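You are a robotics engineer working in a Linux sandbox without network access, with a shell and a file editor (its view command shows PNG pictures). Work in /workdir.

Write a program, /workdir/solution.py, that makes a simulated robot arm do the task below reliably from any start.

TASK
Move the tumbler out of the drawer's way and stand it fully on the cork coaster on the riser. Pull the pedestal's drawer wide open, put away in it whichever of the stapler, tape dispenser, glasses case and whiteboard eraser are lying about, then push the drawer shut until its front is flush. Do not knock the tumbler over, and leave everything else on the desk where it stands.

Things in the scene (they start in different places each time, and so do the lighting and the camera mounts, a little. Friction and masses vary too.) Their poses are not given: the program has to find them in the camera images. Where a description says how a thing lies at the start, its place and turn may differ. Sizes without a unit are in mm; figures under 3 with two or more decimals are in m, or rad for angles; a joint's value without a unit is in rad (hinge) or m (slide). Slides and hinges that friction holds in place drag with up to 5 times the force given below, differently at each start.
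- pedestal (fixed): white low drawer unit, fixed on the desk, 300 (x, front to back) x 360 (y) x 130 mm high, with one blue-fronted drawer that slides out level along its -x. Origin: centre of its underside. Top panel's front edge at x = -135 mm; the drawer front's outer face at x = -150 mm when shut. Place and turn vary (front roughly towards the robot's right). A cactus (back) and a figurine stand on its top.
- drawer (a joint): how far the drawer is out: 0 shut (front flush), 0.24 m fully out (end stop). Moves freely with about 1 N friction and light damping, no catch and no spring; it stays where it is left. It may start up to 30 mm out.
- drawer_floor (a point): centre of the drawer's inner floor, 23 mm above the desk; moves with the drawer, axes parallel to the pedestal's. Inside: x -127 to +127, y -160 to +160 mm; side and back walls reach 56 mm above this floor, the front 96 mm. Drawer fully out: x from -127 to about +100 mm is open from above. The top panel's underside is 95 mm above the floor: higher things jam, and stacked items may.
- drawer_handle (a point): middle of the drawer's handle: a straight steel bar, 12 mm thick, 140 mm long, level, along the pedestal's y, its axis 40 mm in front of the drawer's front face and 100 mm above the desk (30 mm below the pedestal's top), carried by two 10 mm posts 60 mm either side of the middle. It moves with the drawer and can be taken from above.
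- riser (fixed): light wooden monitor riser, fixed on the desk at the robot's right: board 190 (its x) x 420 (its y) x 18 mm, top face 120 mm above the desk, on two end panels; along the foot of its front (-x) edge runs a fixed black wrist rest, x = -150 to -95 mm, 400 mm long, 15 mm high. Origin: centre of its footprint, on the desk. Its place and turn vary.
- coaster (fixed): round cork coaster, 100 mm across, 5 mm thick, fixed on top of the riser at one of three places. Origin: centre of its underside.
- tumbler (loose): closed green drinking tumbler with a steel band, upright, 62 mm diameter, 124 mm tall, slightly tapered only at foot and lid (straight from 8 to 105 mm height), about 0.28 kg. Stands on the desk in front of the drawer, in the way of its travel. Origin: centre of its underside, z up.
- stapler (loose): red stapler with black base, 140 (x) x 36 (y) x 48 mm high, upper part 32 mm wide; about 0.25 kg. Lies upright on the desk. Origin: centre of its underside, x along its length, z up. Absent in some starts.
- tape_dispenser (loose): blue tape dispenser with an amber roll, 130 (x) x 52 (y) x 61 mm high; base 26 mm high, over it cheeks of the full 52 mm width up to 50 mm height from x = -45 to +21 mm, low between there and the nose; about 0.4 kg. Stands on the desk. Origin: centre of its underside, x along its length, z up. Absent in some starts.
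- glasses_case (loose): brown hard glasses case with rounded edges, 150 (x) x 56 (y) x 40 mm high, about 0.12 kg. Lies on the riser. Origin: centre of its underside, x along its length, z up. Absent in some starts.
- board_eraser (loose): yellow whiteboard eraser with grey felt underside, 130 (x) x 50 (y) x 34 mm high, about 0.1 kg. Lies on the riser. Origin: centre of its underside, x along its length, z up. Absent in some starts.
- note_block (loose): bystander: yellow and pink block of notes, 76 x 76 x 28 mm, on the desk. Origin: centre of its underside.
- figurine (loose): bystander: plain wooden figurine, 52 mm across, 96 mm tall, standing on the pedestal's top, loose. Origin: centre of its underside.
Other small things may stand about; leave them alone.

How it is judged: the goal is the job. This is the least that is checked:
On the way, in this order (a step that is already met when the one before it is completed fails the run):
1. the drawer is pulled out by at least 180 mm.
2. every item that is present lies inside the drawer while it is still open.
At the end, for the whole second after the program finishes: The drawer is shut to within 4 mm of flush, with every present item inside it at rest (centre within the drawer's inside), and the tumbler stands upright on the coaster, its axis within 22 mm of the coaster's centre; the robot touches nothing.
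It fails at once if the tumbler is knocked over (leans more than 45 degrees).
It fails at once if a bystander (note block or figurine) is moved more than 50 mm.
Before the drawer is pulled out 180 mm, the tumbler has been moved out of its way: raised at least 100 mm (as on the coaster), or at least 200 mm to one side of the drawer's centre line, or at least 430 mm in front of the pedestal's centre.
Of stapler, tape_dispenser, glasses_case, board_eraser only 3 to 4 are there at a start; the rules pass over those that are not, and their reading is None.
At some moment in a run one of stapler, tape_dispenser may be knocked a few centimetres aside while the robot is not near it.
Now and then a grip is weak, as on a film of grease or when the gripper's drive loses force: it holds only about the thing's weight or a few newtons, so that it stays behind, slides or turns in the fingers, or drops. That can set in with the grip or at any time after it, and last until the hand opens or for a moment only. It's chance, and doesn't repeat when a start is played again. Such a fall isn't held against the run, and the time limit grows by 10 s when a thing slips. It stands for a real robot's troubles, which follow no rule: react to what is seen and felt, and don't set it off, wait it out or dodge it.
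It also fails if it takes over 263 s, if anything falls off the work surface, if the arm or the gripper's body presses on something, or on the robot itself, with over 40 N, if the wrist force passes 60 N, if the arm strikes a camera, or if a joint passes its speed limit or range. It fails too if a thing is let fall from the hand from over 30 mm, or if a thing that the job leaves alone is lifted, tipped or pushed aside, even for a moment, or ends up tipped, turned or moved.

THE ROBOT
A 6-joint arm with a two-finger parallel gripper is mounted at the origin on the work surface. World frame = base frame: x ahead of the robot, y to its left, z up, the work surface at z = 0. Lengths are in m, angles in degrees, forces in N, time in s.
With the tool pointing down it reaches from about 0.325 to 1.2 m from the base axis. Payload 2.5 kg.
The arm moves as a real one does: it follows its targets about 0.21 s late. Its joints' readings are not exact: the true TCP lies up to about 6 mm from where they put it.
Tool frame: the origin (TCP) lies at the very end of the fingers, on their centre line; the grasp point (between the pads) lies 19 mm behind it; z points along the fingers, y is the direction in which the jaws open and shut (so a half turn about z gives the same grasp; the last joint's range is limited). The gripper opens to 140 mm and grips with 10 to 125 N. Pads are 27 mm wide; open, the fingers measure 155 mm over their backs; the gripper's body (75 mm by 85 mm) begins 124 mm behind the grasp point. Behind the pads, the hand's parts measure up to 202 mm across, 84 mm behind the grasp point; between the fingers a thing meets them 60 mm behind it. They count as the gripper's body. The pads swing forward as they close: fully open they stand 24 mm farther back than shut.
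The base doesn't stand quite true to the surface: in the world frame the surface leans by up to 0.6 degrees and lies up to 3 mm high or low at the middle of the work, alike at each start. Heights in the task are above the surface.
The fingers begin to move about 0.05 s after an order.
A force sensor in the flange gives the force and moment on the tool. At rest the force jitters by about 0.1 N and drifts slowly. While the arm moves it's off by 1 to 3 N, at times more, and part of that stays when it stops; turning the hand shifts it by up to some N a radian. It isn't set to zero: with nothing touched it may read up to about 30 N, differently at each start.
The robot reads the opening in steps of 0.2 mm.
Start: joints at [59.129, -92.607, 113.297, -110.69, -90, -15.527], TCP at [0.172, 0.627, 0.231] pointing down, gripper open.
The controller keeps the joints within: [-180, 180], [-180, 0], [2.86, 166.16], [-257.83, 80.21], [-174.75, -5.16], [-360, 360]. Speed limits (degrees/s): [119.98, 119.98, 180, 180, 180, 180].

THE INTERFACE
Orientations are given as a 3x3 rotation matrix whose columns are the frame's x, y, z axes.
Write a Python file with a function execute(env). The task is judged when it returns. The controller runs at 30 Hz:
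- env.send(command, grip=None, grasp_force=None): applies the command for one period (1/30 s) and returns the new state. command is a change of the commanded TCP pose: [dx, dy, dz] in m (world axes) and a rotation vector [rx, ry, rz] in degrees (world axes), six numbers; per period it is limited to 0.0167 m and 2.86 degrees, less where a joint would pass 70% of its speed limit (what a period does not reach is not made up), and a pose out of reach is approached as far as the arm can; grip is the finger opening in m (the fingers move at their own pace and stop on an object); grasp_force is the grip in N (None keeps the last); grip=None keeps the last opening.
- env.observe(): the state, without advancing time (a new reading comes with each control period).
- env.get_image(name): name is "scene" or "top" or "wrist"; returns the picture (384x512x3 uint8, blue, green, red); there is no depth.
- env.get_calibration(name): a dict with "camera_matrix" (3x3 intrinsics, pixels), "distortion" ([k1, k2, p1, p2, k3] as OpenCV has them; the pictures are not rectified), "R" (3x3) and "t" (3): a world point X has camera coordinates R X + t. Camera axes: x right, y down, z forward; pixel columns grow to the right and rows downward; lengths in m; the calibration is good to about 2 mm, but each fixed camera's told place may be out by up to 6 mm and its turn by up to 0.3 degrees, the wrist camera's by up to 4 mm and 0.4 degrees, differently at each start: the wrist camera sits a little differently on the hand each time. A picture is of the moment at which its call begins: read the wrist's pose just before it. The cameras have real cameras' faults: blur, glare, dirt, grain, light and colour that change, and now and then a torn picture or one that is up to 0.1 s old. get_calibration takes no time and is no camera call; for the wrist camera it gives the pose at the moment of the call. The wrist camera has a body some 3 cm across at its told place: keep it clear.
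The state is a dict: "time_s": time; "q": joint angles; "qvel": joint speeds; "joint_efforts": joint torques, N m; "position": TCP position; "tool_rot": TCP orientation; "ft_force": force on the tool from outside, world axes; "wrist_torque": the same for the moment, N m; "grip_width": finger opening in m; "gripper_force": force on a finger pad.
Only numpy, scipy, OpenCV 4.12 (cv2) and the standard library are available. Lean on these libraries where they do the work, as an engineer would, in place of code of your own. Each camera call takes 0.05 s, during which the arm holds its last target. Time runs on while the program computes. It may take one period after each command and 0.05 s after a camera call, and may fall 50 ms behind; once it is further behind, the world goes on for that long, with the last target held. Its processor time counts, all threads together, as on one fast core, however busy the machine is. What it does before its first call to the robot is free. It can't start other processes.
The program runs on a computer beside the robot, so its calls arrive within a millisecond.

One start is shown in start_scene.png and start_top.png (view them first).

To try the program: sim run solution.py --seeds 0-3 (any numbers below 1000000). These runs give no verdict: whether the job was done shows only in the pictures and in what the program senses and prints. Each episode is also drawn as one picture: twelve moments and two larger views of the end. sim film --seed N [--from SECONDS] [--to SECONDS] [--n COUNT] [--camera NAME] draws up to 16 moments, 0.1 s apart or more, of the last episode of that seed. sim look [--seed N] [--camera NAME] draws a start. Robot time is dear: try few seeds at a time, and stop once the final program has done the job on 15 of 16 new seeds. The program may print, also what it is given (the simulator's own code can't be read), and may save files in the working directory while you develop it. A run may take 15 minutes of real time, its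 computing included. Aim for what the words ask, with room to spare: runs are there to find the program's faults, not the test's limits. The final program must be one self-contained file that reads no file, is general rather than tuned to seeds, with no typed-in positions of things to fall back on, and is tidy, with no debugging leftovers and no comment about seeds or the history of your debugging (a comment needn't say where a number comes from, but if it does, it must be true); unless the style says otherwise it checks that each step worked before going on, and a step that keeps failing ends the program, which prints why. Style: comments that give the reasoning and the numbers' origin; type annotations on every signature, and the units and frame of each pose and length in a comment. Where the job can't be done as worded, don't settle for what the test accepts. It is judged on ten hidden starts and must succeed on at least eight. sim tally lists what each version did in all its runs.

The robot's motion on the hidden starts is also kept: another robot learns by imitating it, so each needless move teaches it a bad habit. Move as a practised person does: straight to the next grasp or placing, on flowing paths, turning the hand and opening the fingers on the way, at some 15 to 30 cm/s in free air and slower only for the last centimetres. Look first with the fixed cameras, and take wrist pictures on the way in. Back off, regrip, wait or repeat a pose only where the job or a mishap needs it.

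```bash
cd /workdir; ls -la; sim --help; nproc; python3 -c "import cv2,scipy,numpy;print(cv2.__version__,scipy.__version__,numpy.__version__)"
```

View /workdir/start_scene.png

View /workdir/start_top.png

```text
total 604
drwxr-xr-x  3 agent agent   4096 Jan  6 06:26 .
drwxr-xr-x 23 root  root    4096 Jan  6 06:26 ..
drwxr-xr-x  2 agent agent   4096 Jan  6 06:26 pics
-rw-r--r--  1 agent agent 303420 Jan  1  1970 start_scene.png
-rw-r--r--  1 agent agent 296944 Jan  1  1970 start_top.png
usage: sim [-h] {run,look,film,tally} ...

positional arguments:
  {run,look,film,tally}

options:
  -h, --help            show this help message and exit
4
4.12.0 1.16.1 2.3.5
```

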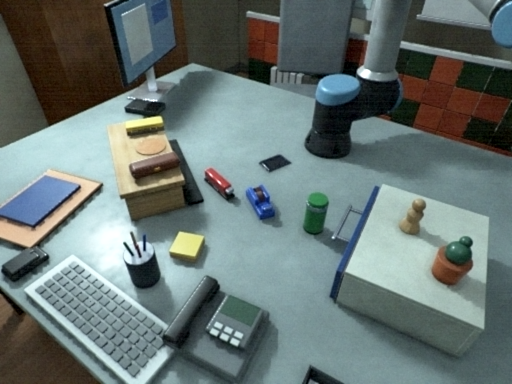

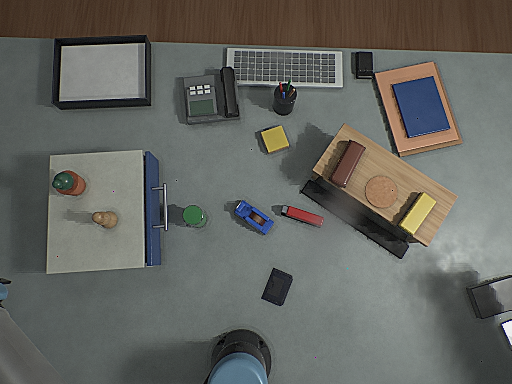

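```bash
cd /workdir; ls -la . pics; for c in run look film tally; do sim $c --help; done; sim tally; time sim look --seed 1 --camera top
```

```text
.:
total 604
drwxr-xr-x  3 agent agent   4096 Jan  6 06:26 .
drwxr-xr-x 23 root  root    4096 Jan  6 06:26 ..
drwxr-xr-x  2 agent agent   4096 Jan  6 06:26 pics
-rw-r--r--  1 agent agent 303420 Jan  1  1970 start_scene.png
-rw-r--r--  1 agent agent 296944 Jan  1  1970 start_top.png

pics:
total 8
drwxr-xr-x 2 agent agent 4096 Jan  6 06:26 .
drwxr-xr-x 3 agent agent 4096 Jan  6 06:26 ..
usage: sim run [-h] [--seeds SEEDS] [--film] program

positional arguments:
  program

options:
  -h, --help     show this help message and exit
  --seeds SEEDS
  --film
usage: sim look [-h] [--seed SEED] [--camera CAMERA]

options:
  -h, --help       show this help message and exit
  --seed SEED
  --camera CAMERA
usage: sim film [-h] [--seed SEED] [--from START] [--to STOP] [--n N]
                [--camera CAMERA]

options:
  -h, --help       show this help message and exit
  --seed SEED
  --from START
  --to STOP
  --n N
  --camera CAMERA
usage: sim tally [-h] [program]

positional arguments:
  program

options:
  -h, --help  show this help message and exit
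no runs yet
picture: /workdir/pics/look_1.png

real	0m2.458s
user	0m0.026s
sys	0m0.008s
```

```bash
cd /workdir; mkdir -p dev data; cat > dev/cap.py <<'E'
import pickle, os, numpy as np
def execute(env):
    d={'state':env.observe()}
    for n in ('top','scene','wrist'):
        d[n]=[env.get_image(n) for _ in range(3)]
        d[n+'_cal']=env.get_calibration(n)
    i=int(abs(d['top_cal']['t'][0])*1e9)%100000
    pickle.dump(d,open(f'/workdir/data/cap_{i}.pkl','wb'))
    print('saved',i)
E
time sim run dev/cap.py --seeds 0-11; ls data pics
```

View /workdir/pics/look_1.png

```text
seed 0: ran (1.75 s)
  peaks (forces smoothed over 0.04 s; joint_speed as a share of its limit): {'wrist_N': 0.03, 'joint_speed': 0.0}
  printed:
    saved 59864
seed 1: ran (1.75 s)
  peaks (forces smoothed over 0.04 s; joint_speed as a share of its limit): {'wrist_N': 0.03, 'joint_speed': 0.0}
  printed:
    saved 6051
seed 2: ran (1.75 s)
  peaks (forces smoothed over 0.04 s; joint_speed as a share of its limit): {'wrist_N': 0.03, 'joint_speed': 0.0}
  printed:
    saved 45868
seed 3: ran (1.75 s)
  peaks (forces smoothed over 0.04 s; joint_speed as a share of its limit): {'wrist_N': 0.03, 'joint_speed': 0.0}
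  printed:
    saved 96173
seed 4: ran (1.75 s)
  peaks (forces smoothed over 0.04 s; joint_speed as a share of its limit): {'wrist_N': 0.03, 'joint_speed': 0.0}
  printed:
    saved 21297
seed 5: ran (1.75 s)
  peaks (forces smoothed over 0.04 s; joint_speed as a share of its limit): {'wrist_N': 0.03, 'joint_speed': 0.0}
  printed:
    saved 71121
seed 6: ran (1.75 s)
  peaks (forces smoothed over 0.04 s; joint_speed as a share of its limit): {'wrist_N': 0.03, 'joint_speed': 0.0}
  printed:
    saved 21264
seed 7: ran (1.75 s)
  peaks (forces smoothed over 0.04 s; joint_speed as a share of its limit): {'wrist_N': 0.03, 'joint_speed': 0.0}
  printed:
    saved 90956
seed 8: ran (1.75 s)
  peaks (forces smoothed over 0.04 s; joint_speed as a share of its limit): {'wrist_N': 0.03, 'joint_speed': 0.0}
  printed:
    saved 20286
seed 9: ran (1.75 s)
  peaks (forces smoothed over 0.04 s; joint_speed as a share of its limit): {'wrist_N': 0.03, 'joint_speed': 0.0}
  printed:
    saved 50771
seed 10: ran (1.75 s)
  peaks (forces smoothed over 0.04 s; joint_speed as a share of its limit): {'wrist_N': 0.03, 'joint_speed': 0.0}
  printed:
    saved 95525
seed 11: ran (1.75 s)
  peaks (forces smoothed over 0.04 s; joint_speed as a share of its limit): {'wrist_N': 0.03, 'joint_speed': 0.0}
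  printed:
    saved 16054
12 run
data:
cap_16054.pkl
cap_20286.pkl
cap_21264.pkl
cap_21297.pkl
cap_45868.pkl
cap_50771.pkl
cap_59864.pkl
cap_6051.pkl
cap_71121.pkl
cap_90956.pkl
cap_95525.pkl
cap_96173.pkl

pics:
look_1.png

real	0m18.823s
user	0m0.024s
sys	0m0.013s
```

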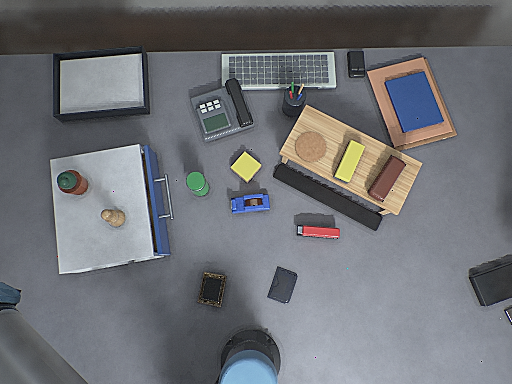

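```bash
cd /workdir; i=0; for n in 59864 6051 45868 96173 21297 71121 21264 90956 20286 50771 95525 16054; do mv data/cap_$n.pkl data/s$i.pkl; i=$((i+1)); done
python3 -c "
import pickle,cv2,numpy as np
np.set_printoptions(precision=4,suppress=True)
D=[pickle.load(open(f'data/s{i}.pkl','rb')) for i in range(12)]
for n in ('top','scene','wrist'):
    cv2.imwrite(f'pics/all_{n}.png',np.vstack([np.hstack([D[r*3+c][n][0] for c in range(3)]) for r in range(4)]))
    for d in D[:3]:
        c=d[n+'_cal'];print(n,{k:np.array(v) for k,v in c.items()}, -np.array(c['R']).T@np.array(c['t']))
print(D[0]['state'])
"
```

View /workdir/pics/all_top.png

View /workdir/pics/all_scene.png

View /workdir/pics/all_wrist.png

```text
top {'camera_matrix': array([[364.16,   0.  , 255.5 ],
       [  0.  , 364.16, 191.5 ],
       [  0.  ,   0.  ,   1.  ]]), 'distortion': array([-0.,  0.,  0.,  0.,  0.]), 'R': array([[-0.0073, -0.9999, -0.0077],
       [-0.983 ,  0.0086, -0.1833],
       [ 0.1833,  0.0063, -0.983 ]]), 't': array([-0.0298,  0.5367,  1.1461])} [ 0.3173 -0.0415  1.2248]
top {'camera_matrix': array([[364.16,   0.  , 255.5 ],
       [  0.  , 364.16, 191.5 ],
       [  0.  ,   0.  ,   1.  ]]), 'distortion': array([-0.,  0.,  0.,  0.,  0.]), 'R': array([[-0.0198, -0.9997, -0.0141],
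       [-0.9813,  0.0221, -0.1913],
       [ 0.1915,  0.01  , -0.9814]]), 't': array([-0.0077,  0.5332,  1.1657])} [ 0.2998 -0.0312  1.2459]
top {'camera_matrix': array([[364.16,   0.  , 255.5 ],
       [  0.  , 364.16, 191.5 ],
       [  0.  ,   0.  ,   1.  ]]), 'distortion': array([-0.,  0.,  0.,  0.,  0.]), 'R': array([[ 0.0143, -0.9997,  0.0183],
       [-0.9823, -0.0175, -0.1868],
       [ 0.187 , -0.0153, -0.9822]]), 't': array([-0.0416,  0.5391,  1.1708])} [ 0.3112 -0.0143  1.2514]
scene {'camera_matrix': array([[351.616,   0.   , 255.5  ],
       [  0.   , 351.616, 191.5  ],
       [  0.   ,   0.   ,   1.   ]]), 'distortion': array([-0.05,  0.06,  0.  ,  0.  ,  0.  ]), 'R': array([[-0.5635,  0.826 ,  0.0147],
       [ 0.5604,  0.3953, -0.7278],
       [-0.6069, -0.4019, -0.6857]]), 't': array([ 0.3022, -0.2108,  1.4118])} [1.1453 0.4011 0.8101]
scene {'camera_matrix': array([[351.616,   0.   , 255.5  ],
       [  0.   , 351.616, 191.5  ],
       [  0.   ,   0.   ,   1.   ]]), 'distortion': array([-0.05,  0.06,  0.  ,  0.  ,  0.  ]), 'R': array([[-0.534 ,  0.8454,  0.0137],
       [ 0.5667,  0.3699, -0.7362],
       [-0.6274, -0.3854, -0.6766]]), 't': array([ 0.2813, -0.2233,  1.3889])} [1.1482 0.38   0.7715]
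scene {'camera_matrix': array([[351.616,   0.   , 255.5  ],
       [  0.   , 351.616, 191.5  ],
       [  0.   ,   0.   ,   1.   ]]), 'distortion': array([-0.05,  0.06,  0.  ,  0.  ,  0.  ]), 'R': array([[-0.5598,  0.8286, -0.011 ],
       [ 0.5641,  0.3713, -0.7375],
       [-0.607 , -0.4191, -0.6752]]), 't': array([ 0.3232, -0.2212,  1.4151])} [1.1647 0.4074 0.796 ]
wrist {'camera_matrix': array([[187.1162,   0.    , 253.9311],
       [  0.    , 186.6923, 190.4309],
       [  0.    ,   0.    ,   1.    ]]), 'distortion': array([0., 0., 0., 0., 0.]), 'R': array([[ 0.9641, -0.2656,  0.0004],
       [-0.258 , -0.9361,  0.2392],
       [-0.0631, -0.2307, -0.971 ]]), 't': array([0.0181, 0.6012, 0.6158])} [0.1766 0.7096 0.4542]
wrist {'camera_matrix': array([[187.1162,   0.    , 253.9311],
       [  0.    , 186.6923, 190.4309],
       [  0.    ,   0.    ,   1.    ]]), 'distortion': array([0., 0., 0., 0., 0.]), 'R': array([[ 0.9641, -0.2656,  0.0004],
       [-0.258 , -0.9361,  0.2392],
       [-0.0631, -0.2307, -0.971 ]]), 't': array([0.0181, 0.6012, 0.6158])} [0.1766 0.7096 0.4542]
wrist {'camera_matrix': array([[187.1162,   0.    , 253.9311],
       [  0.    , 186.6923, 190.4309],
       [  0.    ,   0.    ,   1.    ]]), 'distortion': array([0., 0., 0., 0., 0.]), 'R': array([[ 0.9641, -0.2656,  0.0004],
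       [-0.258 , -0.9361,  0.2392],
       [-0.0631, -0.2307, -0.971 ]]), 't': array([0.0181, 0.6012, 0.6158])} [0.1766 0.7096 0.4542]
{'time_s': 0.0, 'q': array([  59.1289,  -92.6074,  113.2974, -110.6896,  -90.0003,  -15.5282]), 'qvel': array([ 0.0846, -0.0577, -0.197 , -0.046 , -0.1609, -0.0171]), 'joint_efforts': array([  0.196 , -41.1693, -44.589 ,  -4.2758,  -0.0216,   0.0081]), 'position': array([0.172 , 0.6268, 0.2312]), 'tool_rot': array([[ 0.2646,  0.9644, -0.    ],
       [ 0.9644, -0.2646, -0.    ],
       [-0.    ,  0.    , -1.    ]]), 'ft_force': array([  6.6297,  12.2062, -20.4112]), 'wrist_torque': array([ 0.3122, -0.3908, -0.1312]), 'gripper_force': 0.0, 'grip_width': 0.14012}
```

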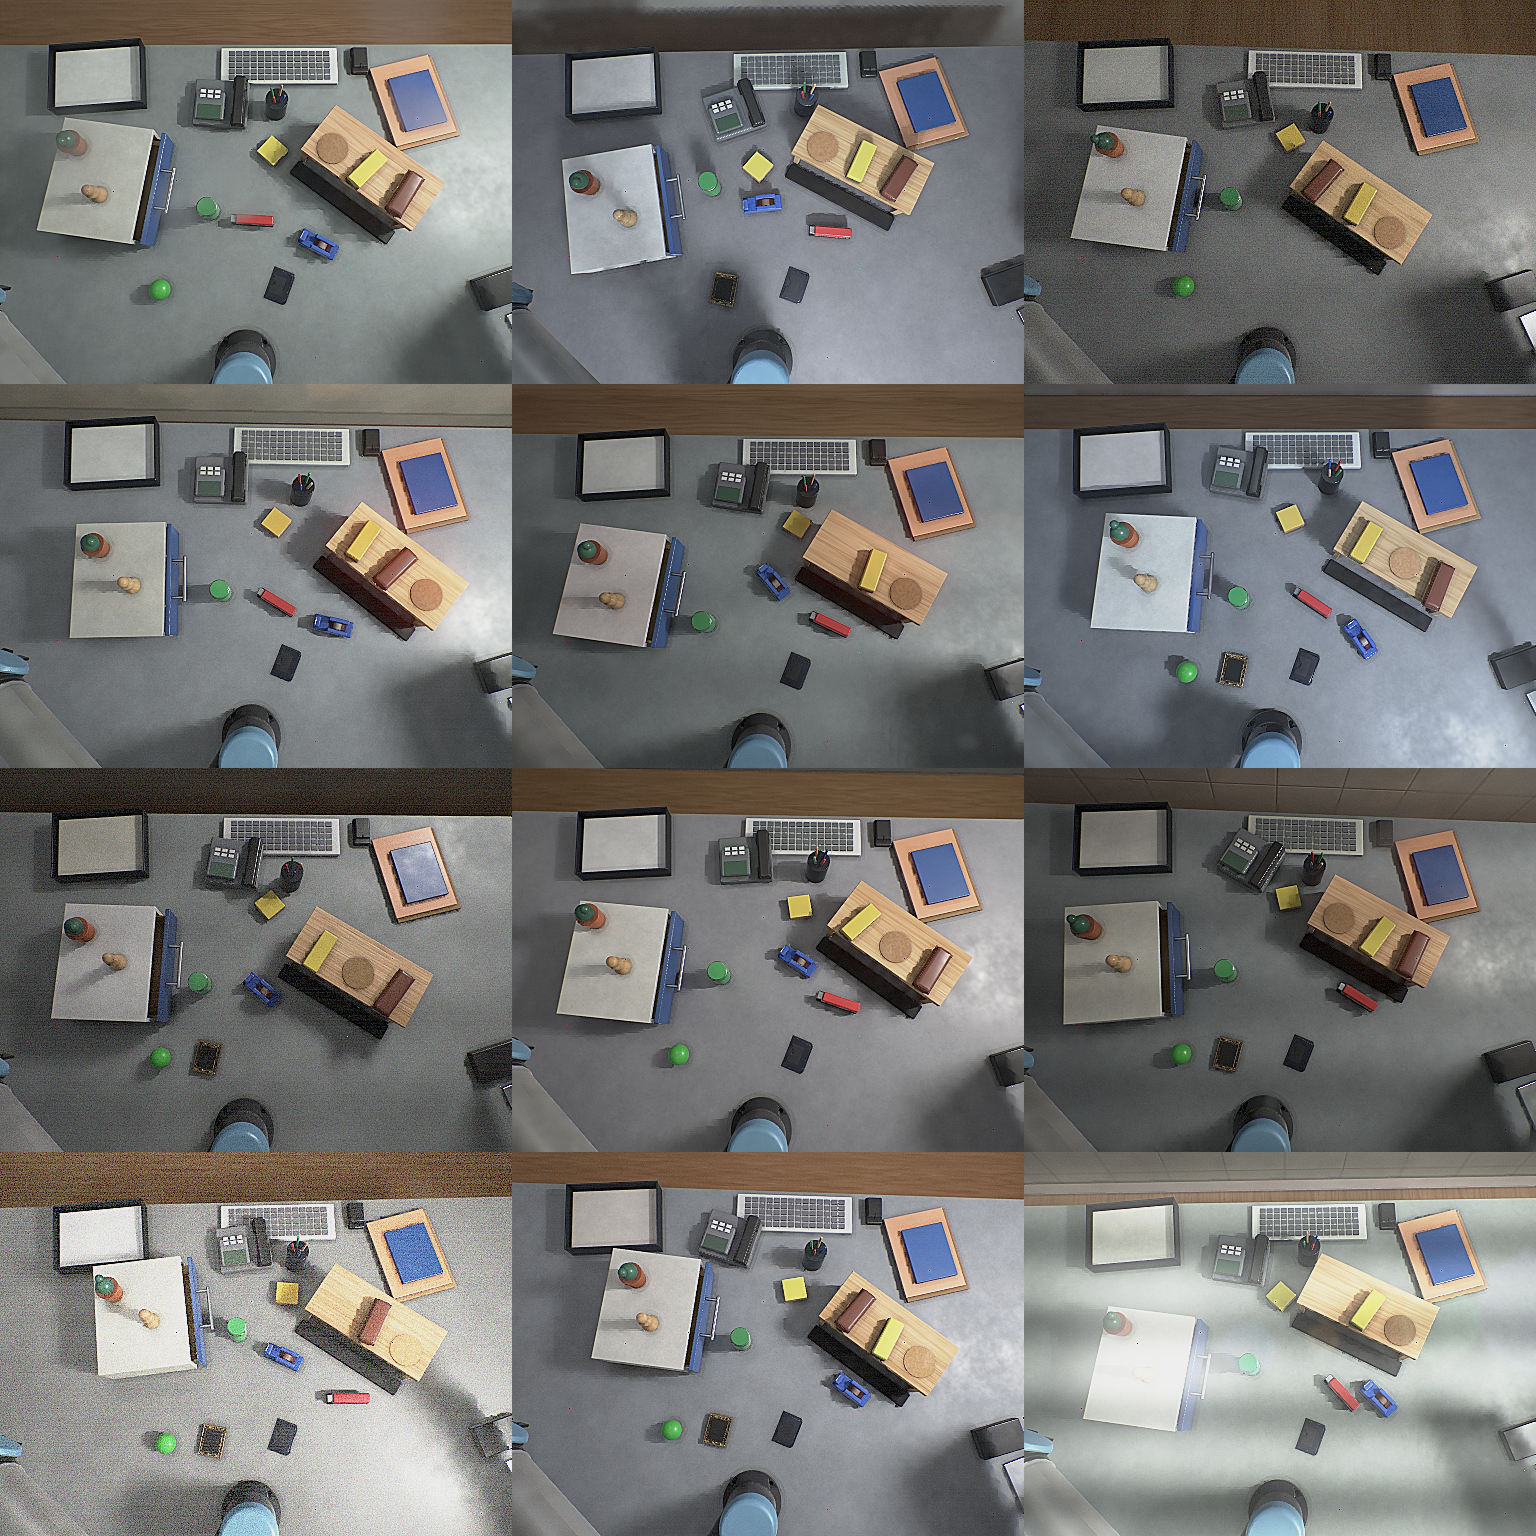

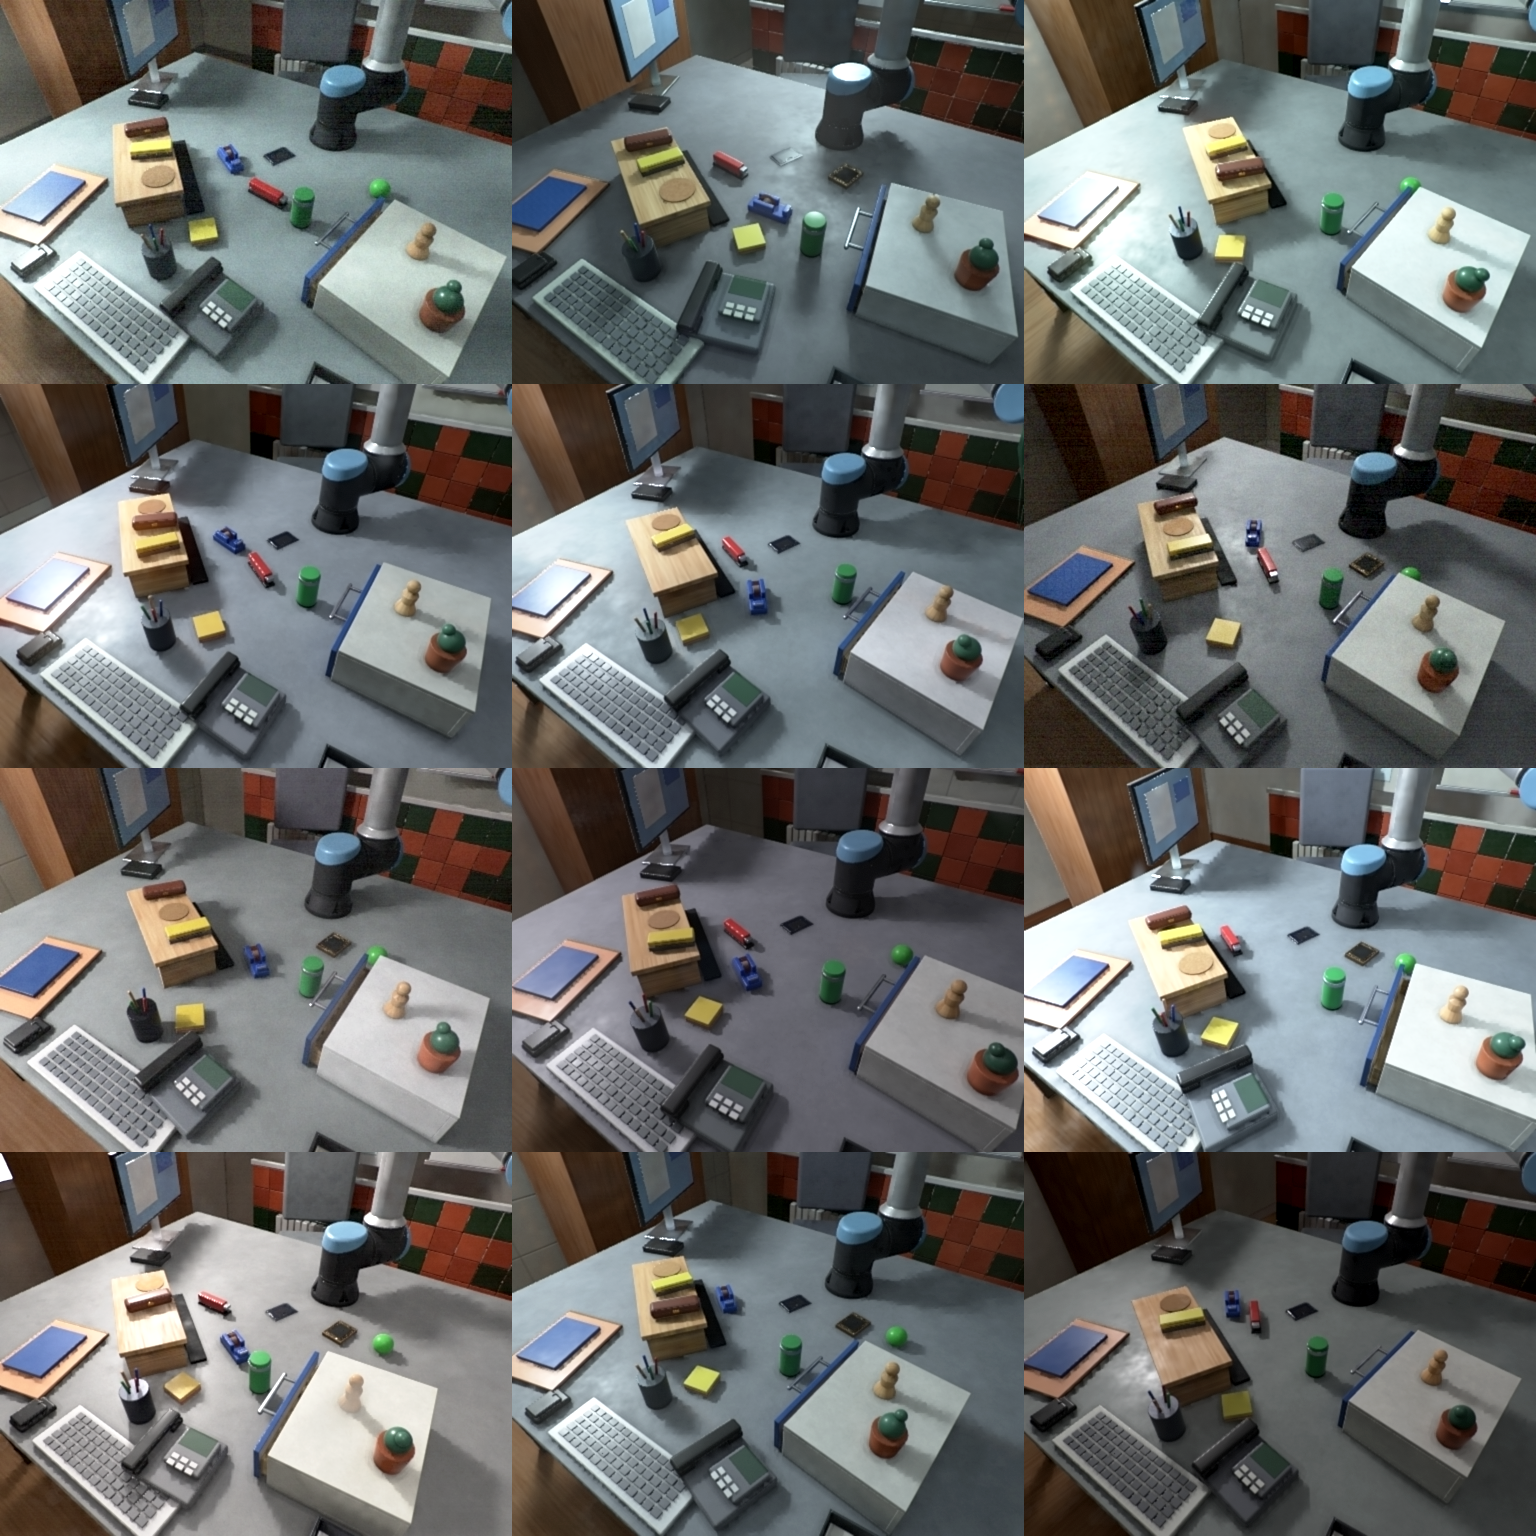

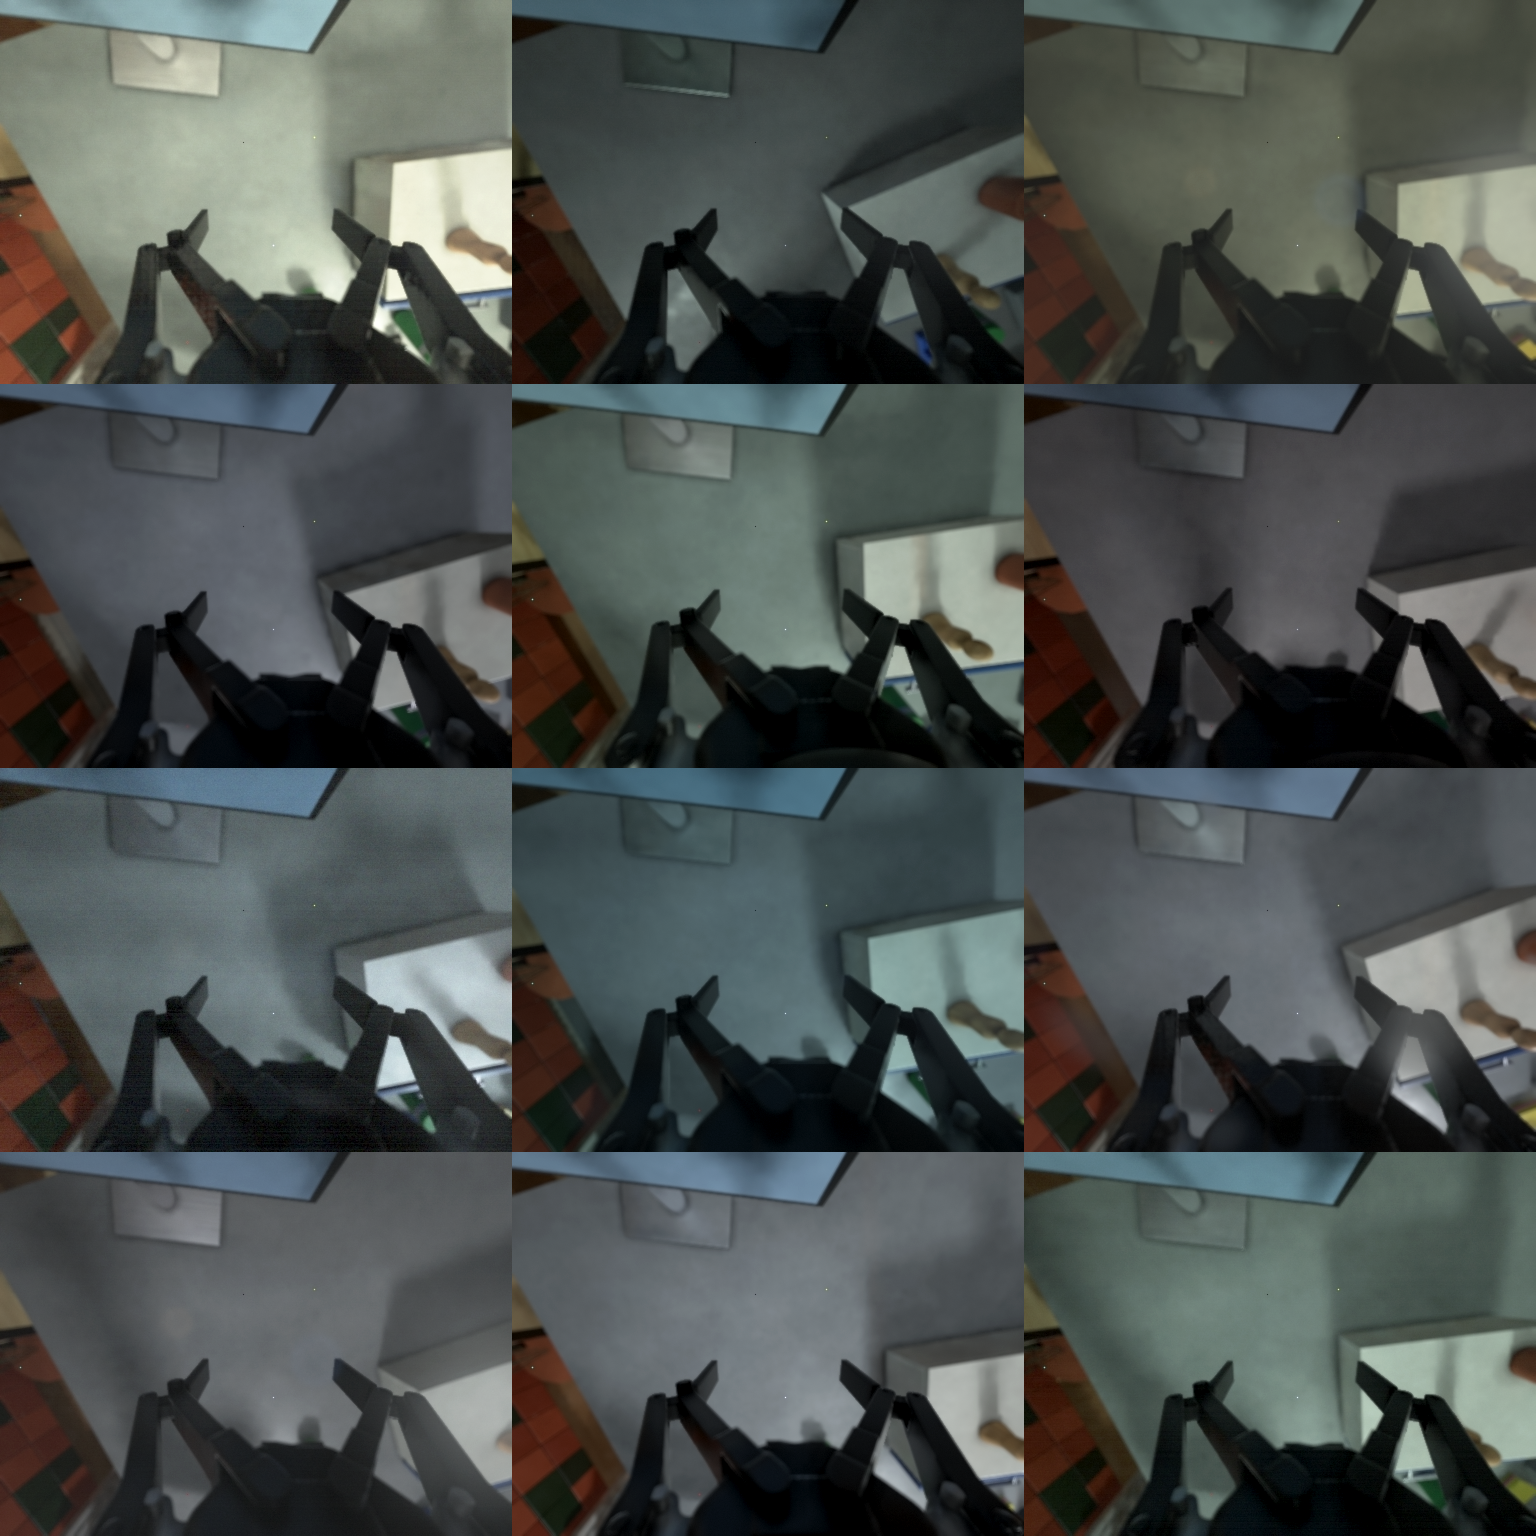

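```bash
cd /workdir; cat > dev/zoom.py <<'E'
import pickle,cv2,numpy as np,sys
rows=[]
for s in sys.argv[1:]:
    d=pickle.load(open(f'data/s{s}.pkl','rb'))
    t=np.mean(d['top'],0).astype('uint8')[90:300,100:460]; c=np.mean(d['scene'],0).astype('uint8')[100:310,70:430]
    rows.append(cv2.resize(np.hstack([t,c]),None,fx=2.7,fy=2.7,interpolation=cv2.INTER_CUBIC))
cv2.imwrite('pics/z.png',np.vstack(rows))
E
python3 dev/zoom.py 2 11
```

View /workdir/pics/z.png

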